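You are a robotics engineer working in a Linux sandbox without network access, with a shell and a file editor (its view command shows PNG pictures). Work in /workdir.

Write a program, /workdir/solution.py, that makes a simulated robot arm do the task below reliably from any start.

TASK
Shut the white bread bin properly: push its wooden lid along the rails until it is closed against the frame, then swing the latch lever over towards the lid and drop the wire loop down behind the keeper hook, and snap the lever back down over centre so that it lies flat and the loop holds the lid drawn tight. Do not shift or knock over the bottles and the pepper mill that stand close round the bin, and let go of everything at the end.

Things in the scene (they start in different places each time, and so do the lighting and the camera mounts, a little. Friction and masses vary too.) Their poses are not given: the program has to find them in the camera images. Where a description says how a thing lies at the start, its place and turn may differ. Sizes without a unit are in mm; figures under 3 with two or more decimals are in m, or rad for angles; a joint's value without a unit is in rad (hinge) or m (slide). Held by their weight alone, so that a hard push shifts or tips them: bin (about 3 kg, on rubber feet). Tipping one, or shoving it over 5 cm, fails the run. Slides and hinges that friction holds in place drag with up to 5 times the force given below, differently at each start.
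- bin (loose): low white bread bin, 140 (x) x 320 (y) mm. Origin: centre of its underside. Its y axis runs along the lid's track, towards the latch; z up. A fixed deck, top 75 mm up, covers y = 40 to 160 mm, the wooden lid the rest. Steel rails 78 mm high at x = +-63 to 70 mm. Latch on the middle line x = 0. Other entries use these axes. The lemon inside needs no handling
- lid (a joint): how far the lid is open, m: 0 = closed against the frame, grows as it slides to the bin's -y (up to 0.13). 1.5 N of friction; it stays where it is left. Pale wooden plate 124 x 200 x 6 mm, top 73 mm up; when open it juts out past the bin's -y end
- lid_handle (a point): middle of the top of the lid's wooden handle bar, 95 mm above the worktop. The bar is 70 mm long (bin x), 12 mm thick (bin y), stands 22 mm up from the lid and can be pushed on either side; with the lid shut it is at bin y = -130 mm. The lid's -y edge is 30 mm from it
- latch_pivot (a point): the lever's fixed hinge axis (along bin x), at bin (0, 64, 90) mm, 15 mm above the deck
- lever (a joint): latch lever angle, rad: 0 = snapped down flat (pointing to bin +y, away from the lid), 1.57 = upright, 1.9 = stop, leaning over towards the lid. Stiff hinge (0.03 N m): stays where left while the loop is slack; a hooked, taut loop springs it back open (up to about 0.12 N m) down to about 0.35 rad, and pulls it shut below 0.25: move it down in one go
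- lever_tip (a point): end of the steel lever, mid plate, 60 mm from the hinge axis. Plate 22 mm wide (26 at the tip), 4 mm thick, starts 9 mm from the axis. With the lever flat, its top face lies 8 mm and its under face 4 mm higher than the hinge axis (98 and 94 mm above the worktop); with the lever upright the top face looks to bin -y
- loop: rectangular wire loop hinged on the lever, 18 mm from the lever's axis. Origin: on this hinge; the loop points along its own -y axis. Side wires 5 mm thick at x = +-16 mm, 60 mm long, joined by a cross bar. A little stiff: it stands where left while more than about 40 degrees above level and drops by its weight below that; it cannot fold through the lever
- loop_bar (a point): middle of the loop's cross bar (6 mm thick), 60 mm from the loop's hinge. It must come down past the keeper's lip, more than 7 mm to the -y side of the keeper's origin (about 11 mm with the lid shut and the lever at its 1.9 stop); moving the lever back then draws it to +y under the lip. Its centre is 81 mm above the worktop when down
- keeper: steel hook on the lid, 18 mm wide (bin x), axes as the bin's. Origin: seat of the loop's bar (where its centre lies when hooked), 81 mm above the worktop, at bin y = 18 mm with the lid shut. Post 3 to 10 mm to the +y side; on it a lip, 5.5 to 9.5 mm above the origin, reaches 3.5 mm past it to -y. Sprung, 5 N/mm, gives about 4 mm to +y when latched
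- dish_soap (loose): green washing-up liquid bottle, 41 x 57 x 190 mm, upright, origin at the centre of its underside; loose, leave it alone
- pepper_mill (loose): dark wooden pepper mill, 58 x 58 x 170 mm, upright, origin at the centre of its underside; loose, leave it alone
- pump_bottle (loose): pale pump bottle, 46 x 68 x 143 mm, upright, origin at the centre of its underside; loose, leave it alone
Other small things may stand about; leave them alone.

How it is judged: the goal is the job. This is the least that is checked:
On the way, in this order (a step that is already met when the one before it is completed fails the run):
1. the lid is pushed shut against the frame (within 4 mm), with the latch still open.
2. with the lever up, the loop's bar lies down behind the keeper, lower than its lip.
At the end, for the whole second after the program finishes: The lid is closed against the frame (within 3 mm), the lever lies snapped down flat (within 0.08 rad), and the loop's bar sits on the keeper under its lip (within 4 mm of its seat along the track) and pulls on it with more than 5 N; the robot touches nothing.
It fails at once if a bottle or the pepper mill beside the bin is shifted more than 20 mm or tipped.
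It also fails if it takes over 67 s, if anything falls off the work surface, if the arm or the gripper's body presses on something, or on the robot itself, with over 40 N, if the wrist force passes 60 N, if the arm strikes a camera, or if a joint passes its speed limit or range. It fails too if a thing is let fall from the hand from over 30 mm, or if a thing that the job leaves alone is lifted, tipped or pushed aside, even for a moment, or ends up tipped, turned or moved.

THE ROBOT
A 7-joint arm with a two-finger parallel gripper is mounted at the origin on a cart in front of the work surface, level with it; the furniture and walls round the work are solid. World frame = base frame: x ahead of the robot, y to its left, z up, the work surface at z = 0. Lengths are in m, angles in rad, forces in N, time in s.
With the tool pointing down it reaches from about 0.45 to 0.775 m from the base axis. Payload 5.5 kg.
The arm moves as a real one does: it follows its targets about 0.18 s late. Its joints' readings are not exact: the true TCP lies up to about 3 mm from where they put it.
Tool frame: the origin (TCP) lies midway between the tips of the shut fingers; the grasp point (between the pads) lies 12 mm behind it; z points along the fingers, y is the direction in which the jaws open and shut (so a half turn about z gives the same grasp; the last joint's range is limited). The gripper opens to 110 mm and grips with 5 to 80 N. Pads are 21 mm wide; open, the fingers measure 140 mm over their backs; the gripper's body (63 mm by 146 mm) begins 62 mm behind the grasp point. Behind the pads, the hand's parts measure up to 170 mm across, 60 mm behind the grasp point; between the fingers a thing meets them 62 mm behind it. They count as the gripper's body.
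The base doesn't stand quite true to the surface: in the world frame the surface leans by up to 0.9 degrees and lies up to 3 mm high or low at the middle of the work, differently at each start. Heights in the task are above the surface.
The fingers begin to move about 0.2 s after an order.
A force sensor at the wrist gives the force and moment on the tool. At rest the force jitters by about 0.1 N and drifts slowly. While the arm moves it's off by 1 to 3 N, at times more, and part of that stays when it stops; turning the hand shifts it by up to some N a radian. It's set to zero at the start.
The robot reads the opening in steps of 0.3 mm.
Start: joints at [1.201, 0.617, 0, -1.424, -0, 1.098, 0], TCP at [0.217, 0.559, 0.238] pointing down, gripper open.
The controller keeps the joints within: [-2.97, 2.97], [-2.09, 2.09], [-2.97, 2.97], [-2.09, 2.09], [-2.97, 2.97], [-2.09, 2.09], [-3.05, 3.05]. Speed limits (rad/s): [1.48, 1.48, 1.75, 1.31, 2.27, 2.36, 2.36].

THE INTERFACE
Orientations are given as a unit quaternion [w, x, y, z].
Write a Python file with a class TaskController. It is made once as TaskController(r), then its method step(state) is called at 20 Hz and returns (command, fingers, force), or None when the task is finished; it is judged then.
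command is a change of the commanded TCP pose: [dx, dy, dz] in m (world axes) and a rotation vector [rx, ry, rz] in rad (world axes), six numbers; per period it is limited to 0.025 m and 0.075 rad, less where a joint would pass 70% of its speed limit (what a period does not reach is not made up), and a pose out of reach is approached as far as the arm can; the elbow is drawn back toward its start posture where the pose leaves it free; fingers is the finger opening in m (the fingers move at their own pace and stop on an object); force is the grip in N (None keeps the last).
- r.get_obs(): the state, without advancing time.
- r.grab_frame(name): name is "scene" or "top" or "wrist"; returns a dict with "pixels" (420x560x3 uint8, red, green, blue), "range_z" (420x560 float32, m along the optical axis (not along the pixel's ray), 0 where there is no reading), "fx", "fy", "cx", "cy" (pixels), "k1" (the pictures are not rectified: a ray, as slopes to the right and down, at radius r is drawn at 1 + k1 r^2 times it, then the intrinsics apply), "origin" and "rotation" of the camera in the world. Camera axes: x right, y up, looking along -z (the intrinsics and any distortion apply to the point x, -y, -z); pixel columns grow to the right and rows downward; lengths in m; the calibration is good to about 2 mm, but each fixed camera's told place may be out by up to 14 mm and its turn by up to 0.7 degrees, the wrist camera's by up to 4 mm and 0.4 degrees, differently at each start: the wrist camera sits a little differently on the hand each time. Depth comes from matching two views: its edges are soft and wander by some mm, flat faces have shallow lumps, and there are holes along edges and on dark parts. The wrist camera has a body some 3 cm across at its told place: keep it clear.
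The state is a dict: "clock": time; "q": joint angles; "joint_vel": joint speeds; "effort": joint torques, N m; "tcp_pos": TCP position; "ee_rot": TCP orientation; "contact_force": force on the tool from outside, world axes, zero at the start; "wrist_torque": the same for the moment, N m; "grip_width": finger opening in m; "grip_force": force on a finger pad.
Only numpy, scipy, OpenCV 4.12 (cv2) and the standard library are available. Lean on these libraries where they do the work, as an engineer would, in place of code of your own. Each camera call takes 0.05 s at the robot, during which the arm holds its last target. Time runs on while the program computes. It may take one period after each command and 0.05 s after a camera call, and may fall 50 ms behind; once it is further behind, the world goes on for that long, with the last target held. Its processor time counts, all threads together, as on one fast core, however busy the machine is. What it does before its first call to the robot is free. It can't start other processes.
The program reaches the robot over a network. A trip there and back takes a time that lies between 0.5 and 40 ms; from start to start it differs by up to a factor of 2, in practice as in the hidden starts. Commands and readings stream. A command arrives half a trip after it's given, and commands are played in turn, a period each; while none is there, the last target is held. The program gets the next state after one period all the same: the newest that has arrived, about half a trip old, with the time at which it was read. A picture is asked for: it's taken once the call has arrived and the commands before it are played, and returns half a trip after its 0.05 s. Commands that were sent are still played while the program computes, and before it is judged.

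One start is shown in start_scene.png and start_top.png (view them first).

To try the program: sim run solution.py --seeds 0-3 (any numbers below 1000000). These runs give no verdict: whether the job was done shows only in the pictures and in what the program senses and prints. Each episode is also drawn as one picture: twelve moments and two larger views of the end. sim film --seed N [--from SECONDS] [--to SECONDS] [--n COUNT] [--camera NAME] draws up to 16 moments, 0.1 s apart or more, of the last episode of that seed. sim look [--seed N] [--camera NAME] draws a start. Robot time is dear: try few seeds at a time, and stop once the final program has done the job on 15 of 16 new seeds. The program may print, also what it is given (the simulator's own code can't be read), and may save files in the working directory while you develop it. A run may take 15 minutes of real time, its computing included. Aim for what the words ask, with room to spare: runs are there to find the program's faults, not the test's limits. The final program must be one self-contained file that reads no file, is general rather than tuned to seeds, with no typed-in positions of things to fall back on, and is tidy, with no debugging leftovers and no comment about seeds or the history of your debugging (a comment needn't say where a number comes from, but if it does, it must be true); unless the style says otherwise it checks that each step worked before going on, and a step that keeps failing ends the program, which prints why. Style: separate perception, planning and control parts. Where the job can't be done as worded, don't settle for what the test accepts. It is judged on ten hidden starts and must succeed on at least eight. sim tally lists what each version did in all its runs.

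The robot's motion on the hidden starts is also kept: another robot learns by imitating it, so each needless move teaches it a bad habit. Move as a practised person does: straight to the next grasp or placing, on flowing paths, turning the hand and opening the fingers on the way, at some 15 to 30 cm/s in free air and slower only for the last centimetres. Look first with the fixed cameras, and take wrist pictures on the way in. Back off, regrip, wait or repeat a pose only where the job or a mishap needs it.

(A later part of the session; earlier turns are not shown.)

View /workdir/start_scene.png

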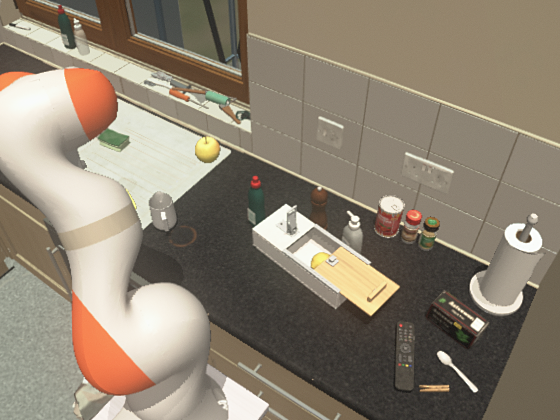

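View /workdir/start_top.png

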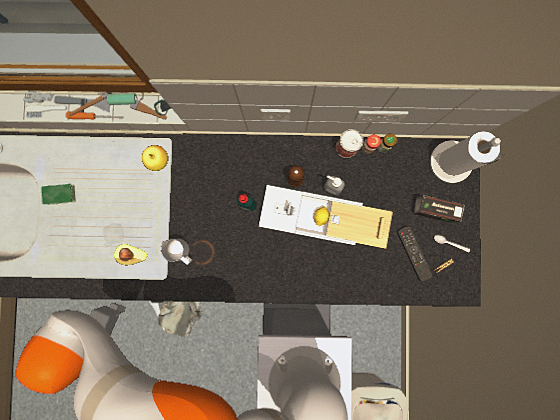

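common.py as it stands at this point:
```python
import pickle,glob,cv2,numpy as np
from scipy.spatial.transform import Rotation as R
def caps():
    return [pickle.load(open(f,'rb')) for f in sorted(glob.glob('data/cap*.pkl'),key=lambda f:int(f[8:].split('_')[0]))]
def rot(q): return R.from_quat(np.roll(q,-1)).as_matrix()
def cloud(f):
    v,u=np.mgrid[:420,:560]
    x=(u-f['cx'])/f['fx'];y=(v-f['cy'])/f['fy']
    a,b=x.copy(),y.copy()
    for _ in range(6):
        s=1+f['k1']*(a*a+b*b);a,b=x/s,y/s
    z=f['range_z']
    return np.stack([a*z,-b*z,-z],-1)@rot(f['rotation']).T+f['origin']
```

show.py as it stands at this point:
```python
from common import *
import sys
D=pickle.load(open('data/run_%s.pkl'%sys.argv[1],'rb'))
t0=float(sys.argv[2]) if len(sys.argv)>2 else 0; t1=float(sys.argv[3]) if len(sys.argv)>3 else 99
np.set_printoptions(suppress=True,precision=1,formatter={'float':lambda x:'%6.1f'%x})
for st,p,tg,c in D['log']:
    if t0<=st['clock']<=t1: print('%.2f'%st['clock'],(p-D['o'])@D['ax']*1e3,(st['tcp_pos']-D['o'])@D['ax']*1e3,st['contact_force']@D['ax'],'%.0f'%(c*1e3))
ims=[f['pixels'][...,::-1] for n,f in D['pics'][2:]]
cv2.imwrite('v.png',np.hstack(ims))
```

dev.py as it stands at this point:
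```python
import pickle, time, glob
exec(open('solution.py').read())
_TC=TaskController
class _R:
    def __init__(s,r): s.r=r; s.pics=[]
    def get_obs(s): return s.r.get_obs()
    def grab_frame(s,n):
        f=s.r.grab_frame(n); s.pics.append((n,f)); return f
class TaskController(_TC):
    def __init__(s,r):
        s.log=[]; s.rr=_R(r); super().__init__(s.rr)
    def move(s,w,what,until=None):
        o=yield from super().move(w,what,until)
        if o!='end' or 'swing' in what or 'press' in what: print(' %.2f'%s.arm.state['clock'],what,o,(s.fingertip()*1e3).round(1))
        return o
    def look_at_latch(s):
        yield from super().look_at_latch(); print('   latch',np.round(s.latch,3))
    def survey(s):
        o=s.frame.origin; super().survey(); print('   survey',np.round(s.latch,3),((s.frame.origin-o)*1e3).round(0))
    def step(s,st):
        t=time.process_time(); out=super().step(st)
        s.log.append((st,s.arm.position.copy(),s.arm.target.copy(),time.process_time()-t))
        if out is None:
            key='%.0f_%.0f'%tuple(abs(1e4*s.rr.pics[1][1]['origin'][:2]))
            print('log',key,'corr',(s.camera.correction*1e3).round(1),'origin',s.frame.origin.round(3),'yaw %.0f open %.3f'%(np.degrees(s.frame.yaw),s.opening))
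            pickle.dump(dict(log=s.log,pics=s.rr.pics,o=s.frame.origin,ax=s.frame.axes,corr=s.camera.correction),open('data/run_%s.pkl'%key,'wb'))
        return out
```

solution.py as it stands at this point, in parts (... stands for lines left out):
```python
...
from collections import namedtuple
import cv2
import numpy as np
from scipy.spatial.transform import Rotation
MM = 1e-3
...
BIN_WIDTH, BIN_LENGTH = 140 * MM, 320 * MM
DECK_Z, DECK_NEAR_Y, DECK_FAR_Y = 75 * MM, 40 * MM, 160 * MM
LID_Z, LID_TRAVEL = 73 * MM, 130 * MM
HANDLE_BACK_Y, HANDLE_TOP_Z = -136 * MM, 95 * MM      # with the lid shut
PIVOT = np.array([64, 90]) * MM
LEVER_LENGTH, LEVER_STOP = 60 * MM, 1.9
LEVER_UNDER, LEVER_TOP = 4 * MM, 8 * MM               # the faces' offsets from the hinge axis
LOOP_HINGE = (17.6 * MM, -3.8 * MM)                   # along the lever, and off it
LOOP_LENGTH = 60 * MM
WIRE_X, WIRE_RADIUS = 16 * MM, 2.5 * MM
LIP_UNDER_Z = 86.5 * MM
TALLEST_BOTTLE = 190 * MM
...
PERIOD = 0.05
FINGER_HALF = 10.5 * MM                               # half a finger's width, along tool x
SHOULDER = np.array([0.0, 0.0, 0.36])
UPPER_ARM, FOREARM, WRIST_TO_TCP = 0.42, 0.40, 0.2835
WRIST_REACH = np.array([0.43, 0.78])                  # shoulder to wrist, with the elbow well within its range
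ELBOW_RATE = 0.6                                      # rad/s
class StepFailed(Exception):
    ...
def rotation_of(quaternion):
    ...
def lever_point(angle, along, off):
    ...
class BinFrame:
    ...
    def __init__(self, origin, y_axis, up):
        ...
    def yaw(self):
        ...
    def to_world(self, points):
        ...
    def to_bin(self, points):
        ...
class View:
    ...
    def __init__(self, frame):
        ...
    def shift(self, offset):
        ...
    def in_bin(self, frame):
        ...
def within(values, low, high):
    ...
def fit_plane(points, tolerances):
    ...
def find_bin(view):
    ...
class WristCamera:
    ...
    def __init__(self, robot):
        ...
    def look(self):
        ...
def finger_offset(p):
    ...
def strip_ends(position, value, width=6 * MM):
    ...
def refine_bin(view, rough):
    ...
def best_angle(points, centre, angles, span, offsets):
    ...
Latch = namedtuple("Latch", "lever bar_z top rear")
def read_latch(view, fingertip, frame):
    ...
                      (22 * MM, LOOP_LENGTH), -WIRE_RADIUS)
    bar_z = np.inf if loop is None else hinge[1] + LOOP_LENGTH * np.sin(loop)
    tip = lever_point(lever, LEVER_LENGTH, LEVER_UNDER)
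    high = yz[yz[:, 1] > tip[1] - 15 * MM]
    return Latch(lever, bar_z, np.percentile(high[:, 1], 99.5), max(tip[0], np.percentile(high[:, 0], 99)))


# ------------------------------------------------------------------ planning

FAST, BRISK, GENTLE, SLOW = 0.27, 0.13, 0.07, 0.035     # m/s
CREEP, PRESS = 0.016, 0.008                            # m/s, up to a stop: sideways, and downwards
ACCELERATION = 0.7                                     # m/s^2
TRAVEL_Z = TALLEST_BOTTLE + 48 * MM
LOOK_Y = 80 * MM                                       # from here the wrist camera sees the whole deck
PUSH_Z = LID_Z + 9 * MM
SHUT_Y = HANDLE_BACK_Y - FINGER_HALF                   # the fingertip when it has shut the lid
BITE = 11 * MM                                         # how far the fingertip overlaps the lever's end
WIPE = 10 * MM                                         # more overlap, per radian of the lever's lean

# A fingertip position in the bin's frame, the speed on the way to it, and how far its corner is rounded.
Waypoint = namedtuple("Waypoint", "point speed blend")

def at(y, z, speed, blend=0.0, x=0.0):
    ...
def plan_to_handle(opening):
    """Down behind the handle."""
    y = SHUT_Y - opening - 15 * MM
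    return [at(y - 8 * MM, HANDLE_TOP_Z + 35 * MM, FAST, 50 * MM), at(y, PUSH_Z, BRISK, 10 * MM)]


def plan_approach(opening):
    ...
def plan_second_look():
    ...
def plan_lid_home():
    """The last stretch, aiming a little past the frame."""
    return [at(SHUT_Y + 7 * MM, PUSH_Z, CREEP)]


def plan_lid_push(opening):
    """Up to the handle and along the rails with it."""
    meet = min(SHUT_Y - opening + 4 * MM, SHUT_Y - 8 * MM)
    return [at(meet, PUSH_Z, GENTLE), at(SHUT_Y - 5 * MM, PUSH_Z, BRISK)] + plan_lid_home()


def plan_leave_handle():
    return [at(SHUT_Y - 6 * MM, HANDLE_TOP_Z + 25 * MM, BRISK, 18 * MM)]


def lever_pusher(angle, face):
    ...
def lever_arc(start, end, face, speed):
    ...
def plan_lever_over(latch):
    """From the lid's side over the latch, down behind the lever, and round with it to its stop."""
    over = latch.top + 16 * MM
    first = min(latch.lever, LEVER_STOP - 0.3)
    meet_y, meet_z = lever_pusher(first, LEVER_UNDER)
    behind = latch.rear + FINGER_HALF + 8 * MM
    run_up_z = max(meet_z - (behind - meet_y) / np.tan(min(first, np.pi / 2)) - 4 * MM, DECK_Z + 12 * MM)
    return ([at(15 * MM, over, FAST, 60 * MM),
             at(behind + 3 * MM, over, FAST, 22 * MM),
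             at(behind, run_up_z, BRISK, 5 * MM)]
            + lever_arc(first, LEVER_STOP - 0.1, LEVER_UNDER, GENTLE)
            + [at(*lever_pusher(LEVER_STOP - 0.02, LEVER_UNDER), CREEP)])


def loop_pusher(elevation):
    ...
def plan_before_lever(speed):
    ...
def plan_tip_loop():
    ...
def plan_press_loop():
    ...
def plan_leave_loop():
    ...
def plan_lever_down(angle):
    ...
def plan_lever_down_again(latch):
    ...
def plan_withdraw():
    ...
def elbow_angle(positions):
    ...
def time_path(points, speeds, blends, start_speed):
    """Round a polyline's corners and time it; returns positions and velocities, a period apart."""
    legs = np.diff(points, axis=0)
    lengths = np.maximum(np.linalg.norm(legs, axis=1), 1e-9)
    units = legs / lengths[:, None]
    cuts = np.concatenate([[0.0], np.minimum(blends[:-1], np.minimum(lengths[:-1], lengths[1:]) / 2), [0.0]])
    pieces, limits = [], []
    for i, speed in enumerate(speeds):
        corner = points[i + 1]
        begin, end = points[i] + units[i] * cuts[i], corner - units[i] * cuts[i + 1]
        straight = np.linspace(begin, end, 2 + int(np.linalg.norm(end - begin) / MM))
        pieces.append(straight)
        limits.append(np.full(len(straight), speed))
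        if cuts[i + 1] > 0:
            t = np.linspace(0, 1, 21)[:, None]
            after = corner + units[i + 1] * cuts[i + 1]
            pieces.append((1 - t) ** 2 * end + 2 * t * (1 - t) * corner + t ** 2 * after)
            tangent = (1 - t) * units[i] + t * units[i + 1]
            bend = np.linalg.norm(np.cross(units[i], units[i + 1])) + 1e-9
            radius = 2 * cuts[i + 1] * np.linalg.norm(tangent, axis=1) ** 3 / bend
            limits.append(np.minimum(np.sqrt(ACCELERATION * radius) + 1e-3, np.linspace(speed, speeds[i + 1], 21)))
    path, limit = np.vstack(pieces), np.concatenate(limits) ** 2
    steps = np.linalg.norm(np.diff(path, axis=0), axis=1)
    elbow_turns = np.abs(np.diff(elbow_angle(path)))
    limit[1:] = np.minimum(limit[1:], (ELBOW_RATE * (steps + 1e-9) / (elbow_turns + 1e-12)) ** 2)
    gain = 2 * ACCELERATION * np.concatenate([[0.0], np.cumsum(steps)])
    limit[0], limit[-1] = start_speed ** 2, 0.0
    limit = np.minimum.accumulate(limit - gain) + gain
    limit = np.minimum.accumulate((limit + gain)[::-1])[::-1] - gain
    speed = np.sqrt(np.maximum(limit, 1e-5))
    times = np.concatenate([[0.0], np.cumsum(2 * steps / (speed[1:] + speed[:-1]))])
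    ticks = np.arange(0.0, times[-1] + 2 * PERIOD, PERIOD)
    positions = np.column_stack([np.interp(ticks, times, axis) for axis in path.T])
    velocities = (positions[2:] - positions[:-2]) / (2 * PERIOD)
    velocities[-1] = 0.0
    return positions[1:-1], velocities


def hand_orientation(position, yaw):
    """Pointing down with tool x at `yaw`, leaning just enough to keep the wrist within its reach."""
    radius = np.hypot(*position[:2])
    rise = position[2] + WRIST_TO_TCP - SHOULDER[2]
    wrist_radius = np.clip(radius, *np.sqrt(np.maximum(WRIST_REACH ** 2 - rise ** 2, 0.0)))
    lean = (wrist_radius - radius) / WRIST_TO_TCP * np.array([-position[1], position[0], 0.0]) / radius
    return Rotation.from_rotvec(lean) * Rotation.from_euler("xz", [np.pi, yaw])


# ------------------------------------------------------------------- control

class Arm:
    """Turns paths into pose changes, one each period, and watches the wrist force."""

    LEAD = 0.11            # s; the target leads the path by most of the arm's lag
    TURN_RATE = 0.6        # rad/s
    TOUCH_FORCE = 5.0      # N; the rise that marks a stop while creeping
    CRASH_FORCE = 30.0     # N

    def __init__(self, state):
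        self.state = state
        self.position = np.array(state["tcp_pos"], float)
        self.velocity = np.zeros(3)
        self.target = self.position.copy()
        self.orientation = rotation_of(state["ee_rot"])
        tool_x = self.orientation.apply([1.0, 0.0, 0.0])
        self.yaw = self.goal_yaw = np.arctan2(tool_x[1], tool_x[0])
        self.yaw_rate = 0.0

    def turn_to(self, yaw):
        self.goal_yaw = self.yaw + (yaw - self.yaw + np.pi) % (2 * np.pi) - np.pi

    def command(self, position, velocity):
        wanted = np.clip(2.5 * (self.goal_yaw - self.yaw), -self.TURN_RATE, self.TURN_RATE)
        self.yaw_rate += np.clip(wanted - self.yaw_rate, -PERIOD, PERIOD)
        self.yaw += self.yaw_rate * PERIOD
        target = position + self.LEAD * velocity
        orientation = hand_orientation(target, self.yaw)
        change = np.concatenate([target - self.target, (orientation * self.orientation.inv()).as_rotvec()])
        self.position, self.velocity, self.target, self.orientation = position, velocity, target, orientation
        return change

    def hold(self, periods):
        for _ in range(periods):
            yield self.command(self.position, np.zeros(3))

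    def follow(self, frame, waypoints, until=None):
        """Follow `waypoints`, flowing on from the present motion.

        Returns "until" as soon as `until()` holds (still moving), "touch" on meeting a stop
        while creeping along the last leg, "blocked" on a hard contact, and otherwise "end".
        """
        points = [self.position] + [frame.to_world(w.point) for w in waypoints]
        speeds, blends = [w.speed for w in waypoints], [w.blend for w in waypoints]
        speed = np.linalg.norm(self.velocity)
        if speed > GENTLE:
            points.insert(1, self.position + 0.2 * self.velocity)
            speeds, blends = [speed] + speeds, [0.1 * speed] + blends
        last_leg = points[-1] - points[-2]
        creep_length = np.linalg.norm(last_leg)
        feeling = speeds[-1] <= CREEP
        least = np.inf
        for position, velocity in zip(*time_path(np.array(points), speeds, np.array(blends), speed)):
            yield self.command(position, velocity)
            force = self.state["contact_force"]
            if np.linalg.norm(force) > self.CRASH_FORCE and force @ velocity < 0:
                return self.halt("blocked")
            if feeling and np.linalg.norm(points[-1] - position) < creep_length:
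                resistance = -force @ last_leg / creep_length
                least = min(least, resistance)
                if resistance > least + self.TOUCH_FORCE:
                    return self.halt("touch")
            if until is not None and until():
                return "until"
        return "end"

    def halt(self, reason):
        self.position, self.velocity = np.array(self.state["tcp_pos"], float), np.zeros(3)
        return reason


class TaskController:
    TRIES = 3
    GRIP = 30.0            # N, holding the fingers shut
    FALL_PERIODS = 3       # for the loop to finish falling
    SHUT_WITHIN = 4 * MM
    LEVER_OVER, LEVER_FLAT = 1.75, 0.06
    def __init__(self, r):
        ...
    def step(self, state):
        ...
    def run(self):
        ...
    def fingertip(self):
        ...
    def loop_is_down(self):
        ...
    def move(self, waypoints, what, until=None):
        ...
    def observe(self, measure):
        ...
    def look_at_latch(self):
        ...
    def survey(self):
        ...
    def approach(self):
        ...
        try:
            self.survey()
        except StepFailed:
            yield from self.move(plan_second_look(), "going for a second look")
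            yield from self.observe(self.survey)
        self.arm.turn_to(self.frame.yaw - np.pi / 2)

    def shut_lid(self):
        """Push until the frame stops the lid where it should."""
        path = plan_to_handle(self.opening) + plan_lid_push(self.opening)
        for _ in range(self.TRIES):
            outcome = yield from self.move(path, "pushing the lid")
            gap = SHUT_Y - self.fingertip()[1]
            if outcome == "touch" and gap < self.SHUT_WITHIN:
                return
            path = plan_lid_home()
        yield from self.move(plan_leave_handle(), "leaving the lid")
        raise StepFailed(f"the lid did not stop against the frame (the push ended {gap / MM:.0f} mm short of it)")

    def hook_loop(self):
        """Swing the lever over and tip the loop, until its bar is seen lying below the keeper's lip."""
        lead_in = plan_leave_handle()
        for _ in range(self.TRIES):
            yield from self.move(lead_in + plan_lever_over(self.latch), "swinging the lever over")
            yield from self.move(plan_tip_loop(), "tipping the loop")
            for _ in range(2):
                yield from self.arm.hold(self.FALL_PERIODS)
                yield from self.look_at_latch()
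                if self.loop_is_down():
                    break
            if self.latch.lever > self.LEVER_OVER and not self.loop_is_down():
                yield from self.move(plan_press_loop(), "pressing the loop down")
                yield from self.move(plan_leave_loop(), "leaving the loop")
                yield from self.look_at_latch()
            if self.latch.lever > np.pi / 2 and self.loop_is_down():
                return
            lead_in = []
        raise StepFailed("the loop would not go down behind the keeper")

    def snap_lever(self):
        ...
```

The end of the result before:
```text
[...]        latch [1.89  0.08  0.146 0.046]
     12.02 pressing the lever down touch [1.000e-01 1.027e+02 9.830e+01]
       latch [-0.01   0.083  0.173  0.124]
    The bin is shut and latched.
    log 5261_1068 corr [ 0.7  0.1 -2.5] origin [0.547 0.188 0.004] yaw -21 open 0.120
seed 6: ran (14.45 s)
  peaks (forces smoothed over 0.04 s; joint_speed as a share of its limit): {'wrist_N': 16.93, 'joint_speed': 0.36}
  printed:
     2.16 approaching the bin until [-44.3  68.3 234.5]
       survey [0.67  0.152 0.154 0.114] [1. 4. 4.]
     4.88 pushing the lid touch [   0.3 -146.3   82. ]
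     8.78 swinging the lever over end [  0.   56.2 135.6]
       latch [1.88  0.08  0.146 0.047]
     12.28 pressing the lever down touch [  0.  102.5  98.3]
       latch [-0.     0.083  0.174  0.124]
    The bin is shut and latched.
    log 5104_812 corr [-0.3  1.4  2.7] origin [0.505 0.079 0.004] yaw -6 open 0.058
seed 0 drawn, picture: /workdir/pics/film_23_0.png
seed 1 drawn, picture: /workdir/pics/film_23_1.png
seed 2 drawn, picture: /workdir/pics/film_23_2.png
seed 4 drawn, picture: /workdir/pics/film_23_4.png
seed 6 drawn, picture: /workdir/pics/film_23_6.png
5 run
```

```bash
cd /workdir; sim tally | tail -4; cat > fp.py <<'E'
from common import *
import sys
rows=[]
for key in sys.argv[1:]:
    D=pickle.load(open('data/run_%s.pkl'%key,'rb'));L=D['log']
    t=np.array([l[0]['clock'] for l in L]);p=(np.array([l[0]['tcp_pos'] for l in L])-D['o'])@D['ax']*1e3;F=np.array([l[0]['contact_force'] for l in L])@D['ax']
    v=np.linalg.norm(np.gradient(p,t,axis=0),axis=1)
    im=np.full((300,1800,3),255,np.uint8)
    def line(x,y,c): cv2.polylines(im,[np.c_[x,y].astype(np.int32)],False,c,1,cv2.LINE_AA)
    for s in range(15): line([s*70]*2,[0,300],(220,220,220))
    for f in(-10,0,10): line([0,1000],[150-f*7]*2,(200,200,200))
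    for k,c in enumerate(((0,0,255),(0,150,0),(255,0,0))): line(t*70,150-F[:,k]*7,c)
    line(t*70,299-v*.4,(0,0,0))
    line(1500+p[:,1]*1.5,400-p[:,2]*1.5,(0,0,0));line([1260,1740],[400-112]*2,(0,0,255))
    rows.append(im)
    print(key,'max compute',max(l[3] for l in L))
cv2.imwrite('v.png',np.vstack(rows))
E
python3 fp.py 5203_1017 5275_1072 5261_1068 5104_812
```

View /workdir/v.png

View /workdir/pics/film_23_6.png

```text
version 4, dev.py: 2 runs, on seeds 3; peak wrist force 32 N, highest fall 0 mm, largest shift of a thing to be left alone 3 mm
version 5, dev2.py: 3 runs, on seeds 5,7,9; peak wrist force 30 N, highest fall 0 mm, largest shift of a thing to be left alone 3 mm
version 6, dev.py: 5 runs, on seeds 0-2,4,6; peak wrist force 19 N, highest fall 0 mm, largest shift of a thing to be left alone 2 mm
The program as it stands hasn't run.
5203_1017 max compute 0.053757288999999986
5275_1072 max compute 0.056648617999999984
5261_1068 max compute 0.05253039999999998
5104_812 max compute 0.05305072099999997
```

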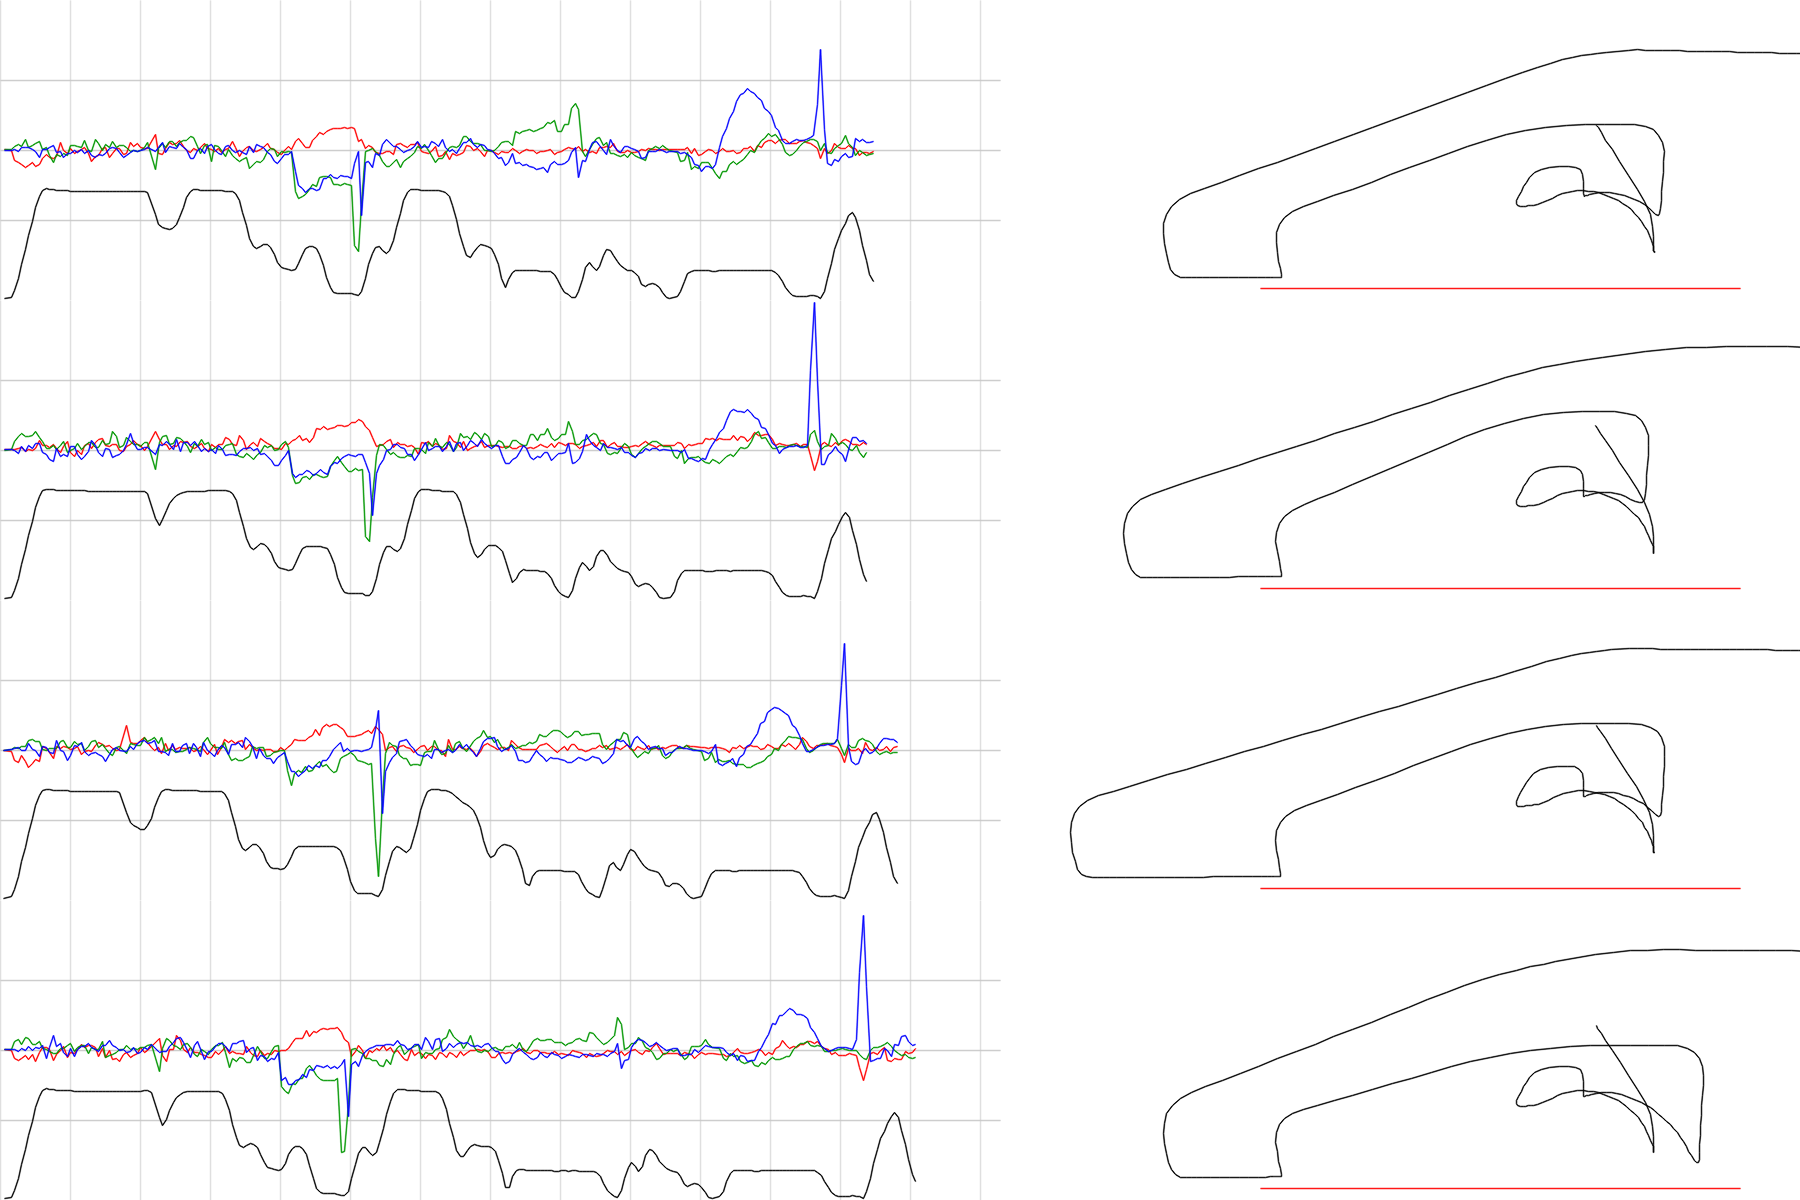

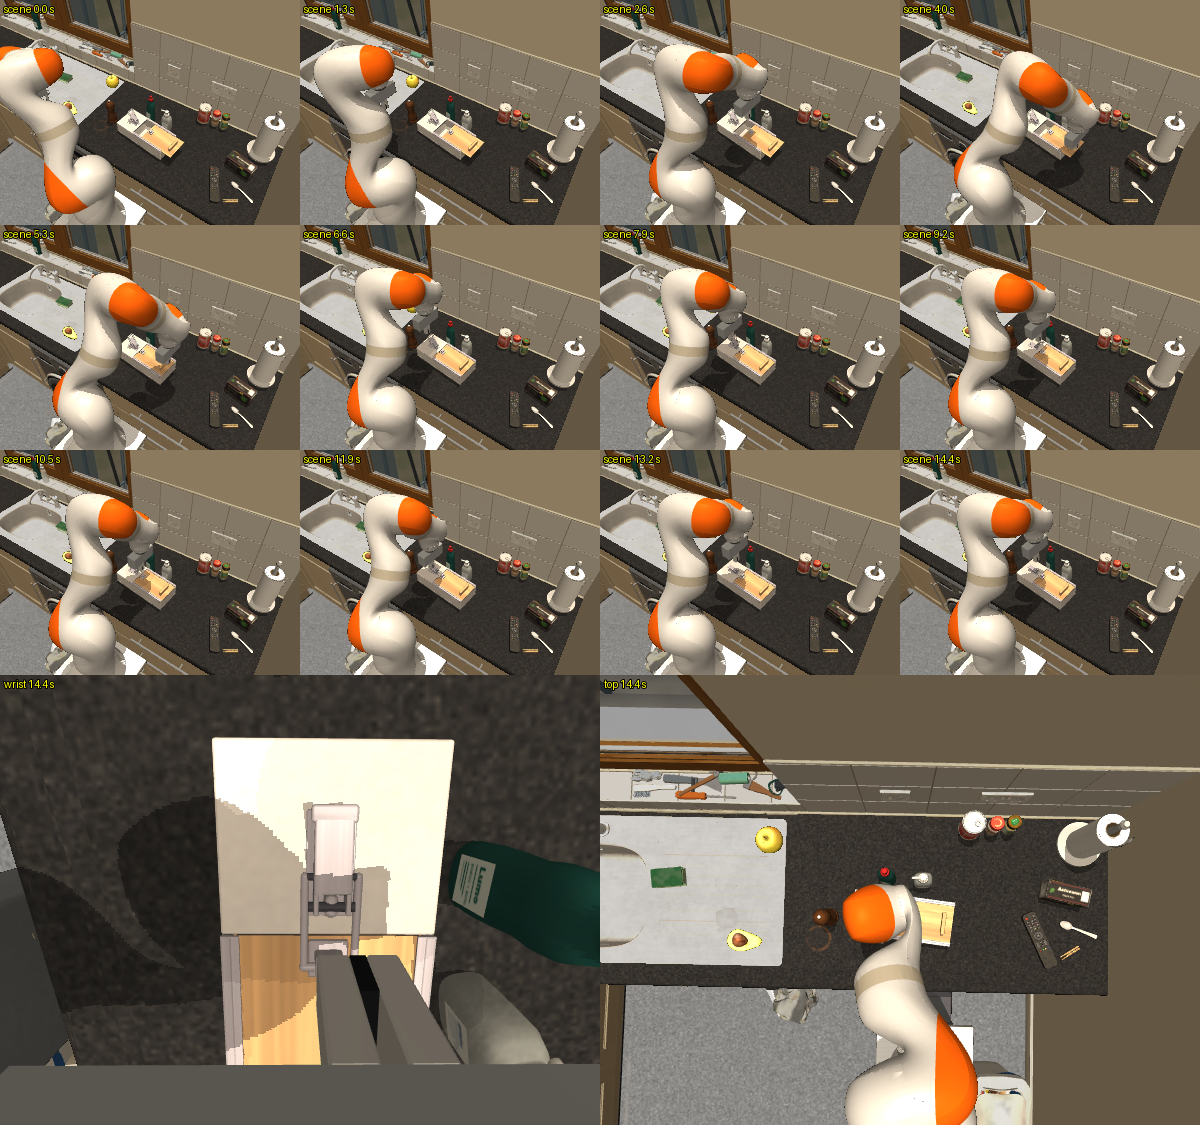

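```bash
cd /workdir; python3 - <<'E'
s=open('solution.py').read()
def rep(a,b):
    global s
    assert s.count(a)==1,(a,s.count(a)); s=s.replace(a,b)
rep('''    cuts = np.concatenate([[0.0], np.minimum(blends[:-1], np.minimum(lengths[:-1], lengths[1:]) / 2), [0.0]])
''','''    room = np.concatenate([lengths[:1], lengths[1:] / 2])
    cuts = np.concatenate([[0.0], np.minimum(blends[:-1], np.minimum(room[:-1], room[1:])), [0.0]])
''')
rep('''self.position + 0.2 * self.velocity)
            speeds, blends = [speed] + speeds, [0.1 * speed] + blends''','''self.position + self.SWERVE * self.velocity)
            speeds, blends = [speed] + speeds, [self.SWERVE * speed] + blends''')
rep('''    TURN_RATE =''','''    SWERVE = 0.2           # s; how far ahead a moving hand bends onto a new path
    TURN_RATE =''')
rep('''                return
            path = plan_lid_home()''','''                return
            if outcome == "end":
                break
            path = plan_lid_home()''')
rep('''f"the lid did not stop against the frame (the push ended {gap / MM:.0f} mm short of it)"''','''f"the lid was not felt to stop at the frame (gap by the hand's place: {gap / MM:.0f} mm)"''')
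open('solution.py','w').write(s)
E
cat > clear.py <<'E'
from common import *
import solution as S
for fn in sorted(glob.glob('data/run_*.pkl')):
    D=pickle.load(open(fn,'rb'));w0=D['pics'][0][1];turn=rot(D['log'][0][0]['ee_rot']).T@rot(w0['rotation'])
    out=[]
    for src in ('top','wrist'):
        if src=='top':
            f=D['pics'][1][1];F,_=S.find_bin(S.View(f));P=cloud(f)[f['range_z']>0];p=F.to_bin(P)
            k=(abs(p[:,0])<.04)&(p[:,1]>.13)&(p[:,1]<.15);p[:,2]+=.075-np.median(p[k,2])
        else:
            f=D['pics'][2][1];p=((cloud(f)+rot(f['rotation'])@turn.T@D['corr'])[f['range_z']>.17]-D['o'])@D['ax']
        p=p[(p[:,2]>.09)&(p[:,2]<.2)&((abs(p[:,0])>.072)|(p[:,1]>.163))&(np.abs(p[:,:2]).max(1)<.4)]
        W=p@D['ax'].T+D['o'];best=[9,9,9]
        for st,*_ in D['log'][25:]:
            q=(W-st['tcp_pos'])@rot(st['ee_rot'])
            for i,(c,h) in enumerate((([0,0,-.15],[.032,.085,.078]),([-.069,.0195,-.138],[.02,.02,.02]),([0,0,-.036],[.011,.015,.036]))):
                d=np.linalg.norm(np.maximum(abs(q-c)-h,0),axis=1);best[i]=min(best[i],np.sort(d)[2])
        out.append((np.array(best)*1e3).round())
    print(fn,out)
E
python3 clear.py
cat dev.py > dev3.py; cat >> dev3.py <<'E'
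_n={}
def once(k):
    _n[k]=_n.get(k,0)+1; return _n[k]==1
_refine=refine_bin
def refine_bin(v,r):
    if once('refine'): raise StepFailed('injected')
    return _refine(v,r)
_over=plan_lever_over
def plan_lever_over(l):
    p=_over(l)
    if once('over'): p=[w for w in p[:3]]+lever_arc(l.lever,1.35,LEVER_UNDER,GENTLE)+[at(95*MM,190*MM,BRISK),at(40*MM,190*MM,BRISK)]
    return p
_tip=plan_tip_loop
def plan_tip_loop():
    return _tip()[1:] if once('tip') else _tip()
_read=read_latch
def read_latch(*a):
    l=_read(*a)
    if l.lever>1.8 and _n.get('fake',0)<2: once('fake'); l=l._replace(bar_z=.1)
    return l
_down=plan_lever_down
def plan_lever_down(a):
    return lever_arc(a,.7,LEVER_TOP,GENTLE) if once('down') else _down(a)
_wd=plan_withdraw
def plan_withdraw():
    return [at(70*MM,150*MM,BRISK,5*MM),_wd()[1]] if once('wd') else _wd()
E
sim run dev3.py --seeds 8
```

```text
data/run_4909_831.pkl [array([22., 81., 72.]), array([ 0., 68., 45.])]
data/run_4957_884.pkl [array([26., 38., 70.]), array([25., 65., 60.])]
data/run_4991_933.pkl [array([25., 19., 51.]), array([13., 74., 52.])]
data/run_4992_794.pkl [array([25., 53., 84.]), array([28., 66., 68.])]
data/run_5078_1092.pkl [array([16., 82., 68.]), array([13., 97., 64.])]
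data/run_5104_812.pkl [array([34., 46., 77.]), array([16., 58., 54.])]
data/run_5203_1017.pkl [array([29., 77., 74.]), array([ 0., 63., 38.])]
data/run_5261_1068.pkl [array([49., 60., 88.]), array([ 1., 74., 35.])]
data/run_5275_1072.pkl [array([45., 59., 66.]), array([ 8., 66., 53.])]
seed 8: ran (24.11 s)
  peaks (forces smoothed over 0.04 s; joint_speed as a share of its limit): {'wrist_N': 22.74, 'joint_speed': 0.46}
  printed:
     2.01 approaching the bin until [-31.8  74.8 234.6]
       survey [0.83  0.159 0.161 0.102] [3. 3. 0.]
     6.48 pushing the lid touch [  -0.  -142.5   81.9]
     10.33 swinging the lever over end [1.00e-01 4.17e+01 1.90e+02]
       latch [1.32  0.165 0.169 0.075]
       latch [1.32  0.165 0.169 0.075]
     13.80 swinging the lever over touch [1.000e-01 5.840e+01 1.364e+02]
       latch [1.83  0.1   0.146 0.049]
       latch [1.84  0.1   0.146 0.049]
     17.43 pressing the loop down end [-0.   3.3 86.1]
       latch [1.83  0.08  0.148 0.049]
     19.48 pressing the lever down end [  0.2  84.1 129.2]
       latch [0.7   0.083 0.175 0.107]
     21.99 pressing the lever down touch [  0.  102.6  98.6]
       latch [-0.     0.083  0.172  0.127]
    The bin is shut and latched.
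    log 4968_1062 corr [-1.2 -1.3  1.4] origin [0.48 0.11 0.  ] yaw 15 open 0.061
seed 8 drawn, picture: /workdir/pics/film_24_8.png
1 run
```

```bash
cd /workdir; python3 show.py 4968_1062 5.3 6.8; cat > t2.py <<'E'
from common import *
import solution as S,sys
for key in sys.argv[1:]:
  D=pickle.load(open('data/run_%s.pkl'%key,'rb'));w0=D['pics'][0][1];turn=rot(D['log'][0][0]['ee_rot']).T@rot(w0['rotation'])
  print(key)
  for n,f in D['pics'][2:]:
    tool=rot(f['rotation'])@turn.T
    p=((cloud(f)+tool@D['corr'])[f['range_z']>0]-D['o'])@D['ax']*1e3
    k=p[(abs(p[:,2]-75)<4)&(p[:,1]>50)&(p[:,1]<180)&(abs(p[:,0])<85)]
    a=S.strip_ends(k[:,0]/1e3,k[:,1]);b=S.strip_ends(k[:,1]/1e3,k[:,0])
    print(((f['origin']-D['o'])@D['ax']*1e3).round(),'far %.1f  x %.1f %.1f z %.1f'%(np.median(a[:,2]),np.median(b[:,1]),np.median(b[:,2]),np.median(k[:,2])))
E
python3 t2.py 4968_1062 5203_1017 5261_1068 4957_884
```

```text
5.33 [  -0.0 -196.4   82.0] [   0.0 -207.4   81.5] [   0.1   -0.3   -0.4] 0
5.38 [  -0.0 -189.9   82.0] [   0.1 -203.9   81.7] [  -0.3   -9.3   -5.8] 0
5.43 [  -0.0 -183.4   82.0] [   0.0 -199.7   81.8] [   1.3  -10.1   -7.4] 0
5.48 [  -0.0 -176.9   82.0] [   0.0 -194.1   81.8] [   1.0   -9.7   -8.0] 0
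5.53 [   0.0 -170.4   82.0] [   0.1 -187.7   81.8] [   0.7   -8.9   -8.9] 1
5.58 [  -0.0 -163.9   82.0] [   0.1 -181.1   81.8] [   0.6   -8.7   -8.0] 0
5.63 [   0.0 -158.2   82.0] [   0.1 -174.4   81.9] [   0.8   -8.5   -7.2] 0
5.68 [   0.0 -154.2   82.0] [   0.1 -167.9   81.9] [   0.8   -8.1   -8.5] 0
5.73 [   0.0 -152.0   82.0] [   0.1 -161.8   81.9] [   0.8   -6.8   -8.2] 0
5.78 [   0.0 -151.0   82.0] [   0.1 -156.7   81.9] [   2.0   -6.0   -7.0] 0
5.83 [   0.0 -150.2   82.0] [   0.1 -153.2   81.9] [   2.2   -5.7   -7.2] 0
5.88 [   0.0 -149.4   82.0] [   0.2 -151.4   81.9] [   2.3   -6.4   -7.0] 0
5.93 [   0.0 -148.6   82.0] [   0.1 -150.4   81.9] [   2.9   -7.4   -6.7] 0
5.98 [   0.0 -147.8   82.0] [   0.1 -149.8   82.0] [   3.0   -7.9   -6.3] 0
6.03 [   0.0 -147.0   82.0] [   0.1 -149.2   82.0] [   3.0   -8.0   -6.6] 0
6.08 [   0.0 -146.2   82.0] [   0.1 -148.5   82.0] [   2.9   -8.0   -6.7] 0
6.13 [   0.0 -145.4   82.0] [   0.1 -147.8   82.0] [   3.3   -8.1   -6.6] 0
6.18 [  -0.0 -144.6   82.0] [   0.1 -147.0   82.0] [   3.3   -7.8   -6.8] 0
6.23 [   0.0 -143.8   82.0] [   0.1 -146.3   82.0] [   3.3   -7.7   -6.8] 0
6.28 [   0.0 -143.0   82.0] [   0.1 -145.6   82.0] [   1.7  -10.3   -6.7] 0
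6.33 [   0.0 -142.2   82.0] [   0.0 -144.9   82.0] [   1.7  -10.1   -5.8] 0
6.38 [   0.0 -141.4   82.0] [  -0.0 -144.1   82.0] [   1.2  -10.3   -5.7] 0
6.43 [  -0.0 -140.6   82.0] [  -0.0 -143.3   82.0] [   0.9  -10.7   -5.5] 0
6.48 [  -0.0 -142.7   83.0] [  -0.0 -142.5   81.9] [   1.1  -11.0   -5.4] 1
6.53 [  -0.0 -143.4   85.6] [  -0.0 -141.7   81.9] [   0.7  -10.8   -5.7] 0
6.58 [  -0.0 -144.6   90.0] [  -0.1 -141.3   82.3] [   1.4   -6.9   -8.8] 0
6.63 [  -0.0 -146.2   95.9] [  -0.2 -141.7   83.9] [   0.8    1.1   -1.7] 0
6.68 [  -0.0 -147.8  102.2] [  -0.2 -142.8   87.3] [   0.8    0.6   -2.6] 0
6.73 [  -0.0 -148.9  108.8] [  -0.1 -144.5   92.2] [   1.2   -0.2   -1.3] 0
6.78 [  -0.0 -148.2  114.4] [  -0.0 -146.3   98.3] [   0.5    0.0   -0.0] 0
4968_1062
[-52. 139. 372.] far 159.3  x -69.2 69.2 z 75.0
[-22. 146. 425.] far 159.1  x -68.6 68.6 z 74.8
[-20.  89. 268.] far 136.9  x -70.9 69.2 z 75.1
[-20.  89. 268.] far 136.9  x -70.8 69.2 z 75.1
[-20.  89. 268.] far 137.0  x -70.8 69.5 z 75.1
[-20.  89. 268.] far 136.9  x -70.6 69.4 z 75.1
[-20.  89. 268.] far 136.3  x -70.6 69.3 z 75.1
[-19. 133. 320.] far 162.6  x -69.8 68.9 z 74.9
[-19. 133. 320.] far 162.5  x -69.7 69.1 z 74.9
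5203_1017
[-100.  155.  370.] far 159.4  x -69.6 69.5 z 74.9
[-20.  90. 267.] far 137.2  x -69.8 69.5 z 75.0
[-20. 134. 320.] far 160.4  x -69.5 69.3 z 74.9
5261_1068
[-128.  154.  372.] far 159.1  x -69.7 69.5 z 74.9
[-20.  89. 268.] far 136.5  x -70.1 69.5 z 74.6
[-20. 132. 321.] far 159.5  x -69.2 69.4 z 74.5
4957_884
[-55. 134. 377.] far 159.0  x -69.1 69.2 z 74.8
[-18.  90. 268.] far 135.3  x -70.2 69.5 z 74.9
[-17. 133. 321.] far 160.7  x -69.7 69.2 z 74.8
```

```bash
cd /workdir; python3 - <<'E'
s=open('solution.py').read()
def rep(a,b):
    global s
    assert s.count(a)==1,(a,s.count(a)); s=s.replace(a,b)
rep("PUSH_Z = LID_Z + 9 * MM\n","PUSH_START_Z, PUSH_END_Z = LID_Z + 14 * MM, LID_Z + 8 * MM\n")
rep("at(y, PUSH_Z, BRISK, 10 * MM)","at(y, PUSH_START_Z, BRISK, 10 * MM)")
rep("at(SHUT_Y + 7 * MM, PUSH_Z, CREEP)","at(SHUT_Y + 6 * MM, PUSH_END_Z - 2 * MM, CREEP)")
rep('''    """Up to the handle and along the rails with it."""''','''    """Up to the handle and along the rails with it.

    The finger sinks as it pushes, so that its friction presses the bin onto its feet.
    """''')
rep("[at(meet, PUSH_Z, GENTLE), at(SHUT_Y - 5 * MM, PUSH_Z, BRISK)]","[at(meet, PUSH_START_Z - MM, GENTLE), at(SHUT_Y - 5 * MM, PUSH_END_Z, BRISK)]")
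rep('''    return [at(SHUT_Y - 6 * MM, HANDLE_TOP_Z + 25 * MM, BRISK, 18 * MM)]
''','''    return [at(SHUT_Y - 6 * MM, PUSH_END_Z + 2 * MM, BRISK, 6 * MM),
            at(SHUT_Y - 6 * MM, HANDLE_TOP_Z + 25 * MM, BRISK, 18 * MM)]


def plan_above_keeper(latch):
    """On the lid's side of the latch, high enough to pass over it."""
    return [at(15 * MM, latch.top + 16 * MM, FAST, 60 * MM)]
''')
rep('''    """From the lid's side over the latch, down''','''    """From above the keeper over the latch, down''')
rep('''    return ([at(15 * MM, over, FAST, 60 * MM),
             at(behind + 3 * MM, over, FAST, 22 * MM),
             at(behind, run_up_z, BRISK, 5 * MM)]''','''    return ([at(behind + 3 * MM, latch.top + HEADROOM, FAST, 22 * MM), at(behind, run_up_z, BRISK, 5 * MM)]''')
rep("    over = latch.top + 16 * MM\n","")
rep("latch.top + 16 * MM","latch.top + HEADROOM")
rep("BITE = 11","HEADROOM = 16 * MM                                     # above the latch\nBITE = 11")
rep('''# ------------------------------------------------------------------ planning''','''def lid_looks_shut(view, frame):
    """Whether the lid meets the deck on both sides of the latch, with no sight of the bin's inside."""
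    x, y, z = view.in_bin(frame).T
    joint = within(np.abs(x), 25 * MM, 55 * MM) & (np.abs(y - DECK_NEAR_Y) < 20 * MM) & (z < DECK_Z + 5 * MM)
    lid_side = joint & (y < DECK_NEAR_Y - 5 * MM)
    return lid_side.sum() > 200 and np.mean(z[joint] < LID_Z - 3 * MM) < 0.01


# ------------------------------------------------------------------ planning''')
a=s.index("    def shut_lid");b=s.index("            yield from self.move(plan_tip_loop")
s=s[:a]+'''    def shut_lid(self):
        """Push until the frame is felt to stop the lid; if the bin gives way instead, look at the lid."""
        path = plan_to_handle(self.opening) + plan_lid_push(self.opening)
        for _ in range(self.TRIES):
            outcome = yield from self.move(path, "pushing the lid")
            gap = SHUT_Y - self.fingertip()[1]
            if gap < self.SHUT_WITHIN:
                break
            path = plan_lid_home()
        else:
            yield from self.move(plan_leave_handle(), "leaving the lid")
            raise StepFailed(f"the lid sticks {gap / MM:.0f} mm short of the frame")
        if gap < -self.BIN_SLID:
            self.frame.origin = self.frame.to_world(np.array([0.0, -gap, 0.0]))
        if outcome != "touch":
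            yield from self.move(plan_leave_handle() + plan_above_keeper(self.latch), "going to look at the lid")
            if not lid_looks_shut(self.camera.look()[0], self.frame):
                raise StepFailed("the bin slides away before the lid is shut")

    def hook_loop(self):
        """Swing the lever over and tip the loop, until its bar is seen lying below the keeper's lip."""
        for _ in range(self.TRIES):
            path = plan_leave_handle() if self.fingertip()[2] < HANDLE_TOP_Z else []
            if self.fingertip()[2] < self.latch.top:
                path += plan_above_keeper(self.latch)
            yield from self.move(path + plan_lever_over(self.latch), "swinging the lever over")
'''+s[b:]
rep("            lead_in = []\n","")
rep("    SHUT_WITHIN = 4 * MM\n","    SHUT_WITHIN = 3 * MM\n    BIN_SLID = 1.5 * MM    # pushing on this far past the frame means that the bin has moved\n")
open('solution.py','w').write(s)
E
sim run dev.py --seeds 8;python3 show.py 4968_1062 3.6 5.6
cat dev.py > dev4.py; cat >> dev4.py <<'E'
_sl=_TC.shut_lid
def shut_lid(s):
    s.arm.TOUCH_FORCE=99; s.arm.CRASH_FORCE=45
    yield from _sl(s)
    s.arm.TOUCH_FORCE=5
TaskController.shut_lid=shut_lid
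E
cat > t3.py <<'E'
from common import *
import solution as S
for fn in sorted(glob.glob('data/run_*.pkl')):
    D=pickle.load(open(fn,'rb'));w0=D['pics'][0][1];turn=rot(D['log'][0][0]['ee_rot']).T@rot(w0['rotation'])
    F=S.BinFrame(D['o'],D['ax'][:,1],D['ax'][:,2]);o=[]
    for n,f in D['pics'][2:]:
        v=S.View(f);v.shift(rot(f['rotation'])@turn.T@D['corr']);o.append(bool(S.lid_looks_shut(v,F)))
    print(fn,o)
E
python3 t3.py
```

```text
seed 8: ran (13.99 s)
  peaks (forces smoothed over 0.04 s; joint_speed as a share of its limit): {'wrist_N': 21.04, 'joint_speed': 0.46}
  printed:
     2.01 approaching the bin until [-31.8  74.8 234.6]
       survey [0.83  0.159 0.161 0.102] [3. 3. 1.]
     4.82 pushing the lid touch [   0.4 -145.8   80.1]
     8.37 swinging the lever over end [  0.   56.  135.5]
       latch [1.88  0.08  0.146 0.047]
     11.88 pressing the lever down touch [1.000e-01 1.026e+02 9.830e+01]
       latch [-0.01   0.083  0.173  0.124]
    The bin is shut and latched.
    log 4968_1062 corr [-1.2 -1.3  1.4] origin [0.48  0.11  0.001] yaw 15 open 0.061
seed 8 drawn, picture: /workdir/pics/film_25_8.png
1 run
3.62 [  -0.0 -215.0   86.7] [   0.1 -223.5   92.7] [   0.6   -0.9   -1.0] 0
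3.67 [  -0.0 -211.4   86.4] [  -0.0 -220.8   88.9] [   1.2   -1.1   -1.1] 1
3.72 [  -0.0 -207.9   86.2] [  -0.1 -217.4   86.8] [   0.9   -0.7   -0.8] 0
3.77 [   0.0 -204.4   86.0] [  -0.1 -213.6   85.9] [   0.5   -0.4   -0.7] 0
3.82 [  -0.0 -200.3   85.7] [  -0.0 -209.9   85.7] [   1.1   -0.3   -0.5] 0
3.87 [   0.0 -194.5   85.1] [   0.0 -206.3   85.7] [  -0.3   -6.8    0.4] 0
3.92 [  -0.0 -188.0   84.5] [   0.1 -202.8   85.6] [  -0.1   -9.1    2.9] 0
3.97 [   0.0 -181.6   83.9] [   0.1 -198.2   85.4] [  -0.9   -9.1    6.9] 0
4.02 [  -0.0 -175.1   83.3] [   0.2 -192.4   85.0] [  -0.5   -8.4    7.8] 0
4.07 [   0.0 -168.6   82.6] [   0.3 -186.0   84.4] [   0.0   -7.7    7.4] 0
4.12 [  -0.0 -162.2   82.0] [   0.4 -179.4   83.8] [   0.0   -8.4    6.8] 0
4.17 [   0.0 -156.9   81.5] [   0.4 -172.8   83.2] [   0.3   -8.5    7.0] 0
4.22 [   0.0 -153.4   81.2] [   0.5 -166.3   82.6] [   0.3   -7.5    6.9] 0
4.27 [   0.0 -151.6   81.0] [   0.5 -160.4   82.1] [   1.1   -6.9    6.6] 0
4.32 [   0.0 -150.8   80.9] [   0.5 -155.7   81.6] [   1.4   -6.3    6.7] 0
4.37 [   0.0 -150.0   80.7] [   0.4 -152.7   81.3] [   1.2   -5.6    6.4] 0
4.42 [   0.0 -149.2   80.6] [   0.5 -151.2   81.2] [   2.0   -6.6    6.4] 0
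4.47 [  -0.0 -148.4   80.4] [   0.4 -150.4   81.0] [   1.8   -7.6    6.6] 0
4.52 [  -0.0 -147.6   80.3] [   0.4 -149.8   80.9] [   1.9   -7.8    6.6] 0
4.57 [  -0.0 -146.8   80.2] [   0.4 -149.2   80.8] [   1.8   -7.7    6.7] 0
4.62 [   0.0 -146.0   80.0] [   0.4 -148.5   80.6] [   1.7   -7.6    6.9] 0
4.67 [   0.0 -145.3   79.9] [   0.3 -147.8   80.5] [   1.5   -7.3    7.0] 0
4.72 [   0.0 -144.5   79.7] [   0.3 -147.0   80.4] [   1.3   -7.5    6.7] 0
4.77 [   0.0 -143.7   79.6] [   0.3 -146.2   80.2] [   1.3   -7.3    6.6] 0
4.82 [   0.3 -146.7   80.5] [   0.4 -145.8   80.1] [  -0.4  -18.9   10.4] 1
4.87 [   0.2 -149.1   81.8] [   0.4 -145.4   80.1] [  -0.1  -18.6   13.2] 0
4.92 [   0.0 -151.5   84.7] [   0.4 -145.2   80.2] [   1.0   -9.8    6.1] 0
4.97 [   0.0 -152.5   88.6] [   0.1 -146.1   80.9] [   0.1    1.8   -0.9] 0
5.02 [   0.0 -152.5   94.2] [  -0.0 -148.5   82.8] [   0.4   -0.6   -1.4] 0
5.07 [   0.0 -152.5  100.7] [  -0.1 -150.8   86.1] [   0.2   -1.1   -1.5] 1
5.12 [  -0.0 -152.0  107.5] [  -0.1 -152.0   90.8] [   0.4   -0.6   -1.6] 0
5.17 [   0.0 -150.1  113.7] [  -0.1 -152.4   96.7] [   0.8   -1.0   -0.9] 0
5.22 [   0.0 -146.8  118.8] [   0.0 -152.2  103.3] [   1.1   -0.9   -0.0] 0
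5.27 [   0.0 -141.9  122.9] [   0.1 -151.1  109.9] [   0.7   -0.8    0.0] 0
5.32 [   0.0 -135.1  126.0] [   0.2 -148.8  115.9] [   0.2   -1.5    1.1] 0
5.37 [   0.0 -126.4  129.0] [   0.2 -144.8  120.7] [   0.2   -2.0    0.3] 0
5.42 [  -0.0 -116.1  132.5] [   0.2 -139.1  124.6] [   0.6   -2.4    0.3] 0
5.47 [   0.0 -104.1  136.6] [   0.3 -131.5  127.8] [   0.9   -2.0   -0.6] 1
5.52 [  -0.0  -91.3  141.0] [   0.3 -122.1  131.1] [   0.8   -2.7   -1.3] 0
5.57 [   0.0  -78.6  145.4] [   0.4 -111.0  134.7] [   0.3   -1.3   -0.5] 0
data/run_4909_831.pkl [False, True, True, True, True, True, True, True, True]
data/run_4957_884.pkl [False, True, True]
data/run_4968_1062.pkl [False, True, True]
data/run_4991_933.pkl [False, True, True, True, True, True, True, True, True]
data/run_4992_794.pkl [False, True, True]
data/run_5078_1092.pkl [False, True, True, True, True, True, True, True, True]
data/run_5104_812.pkl [False, True, True]
data/run_5203_1017.pkl [False, True, True]
data/run_5261_1068.pkl [False, True, True]
data/run_5275_1072.pkl [False, True, True]
```

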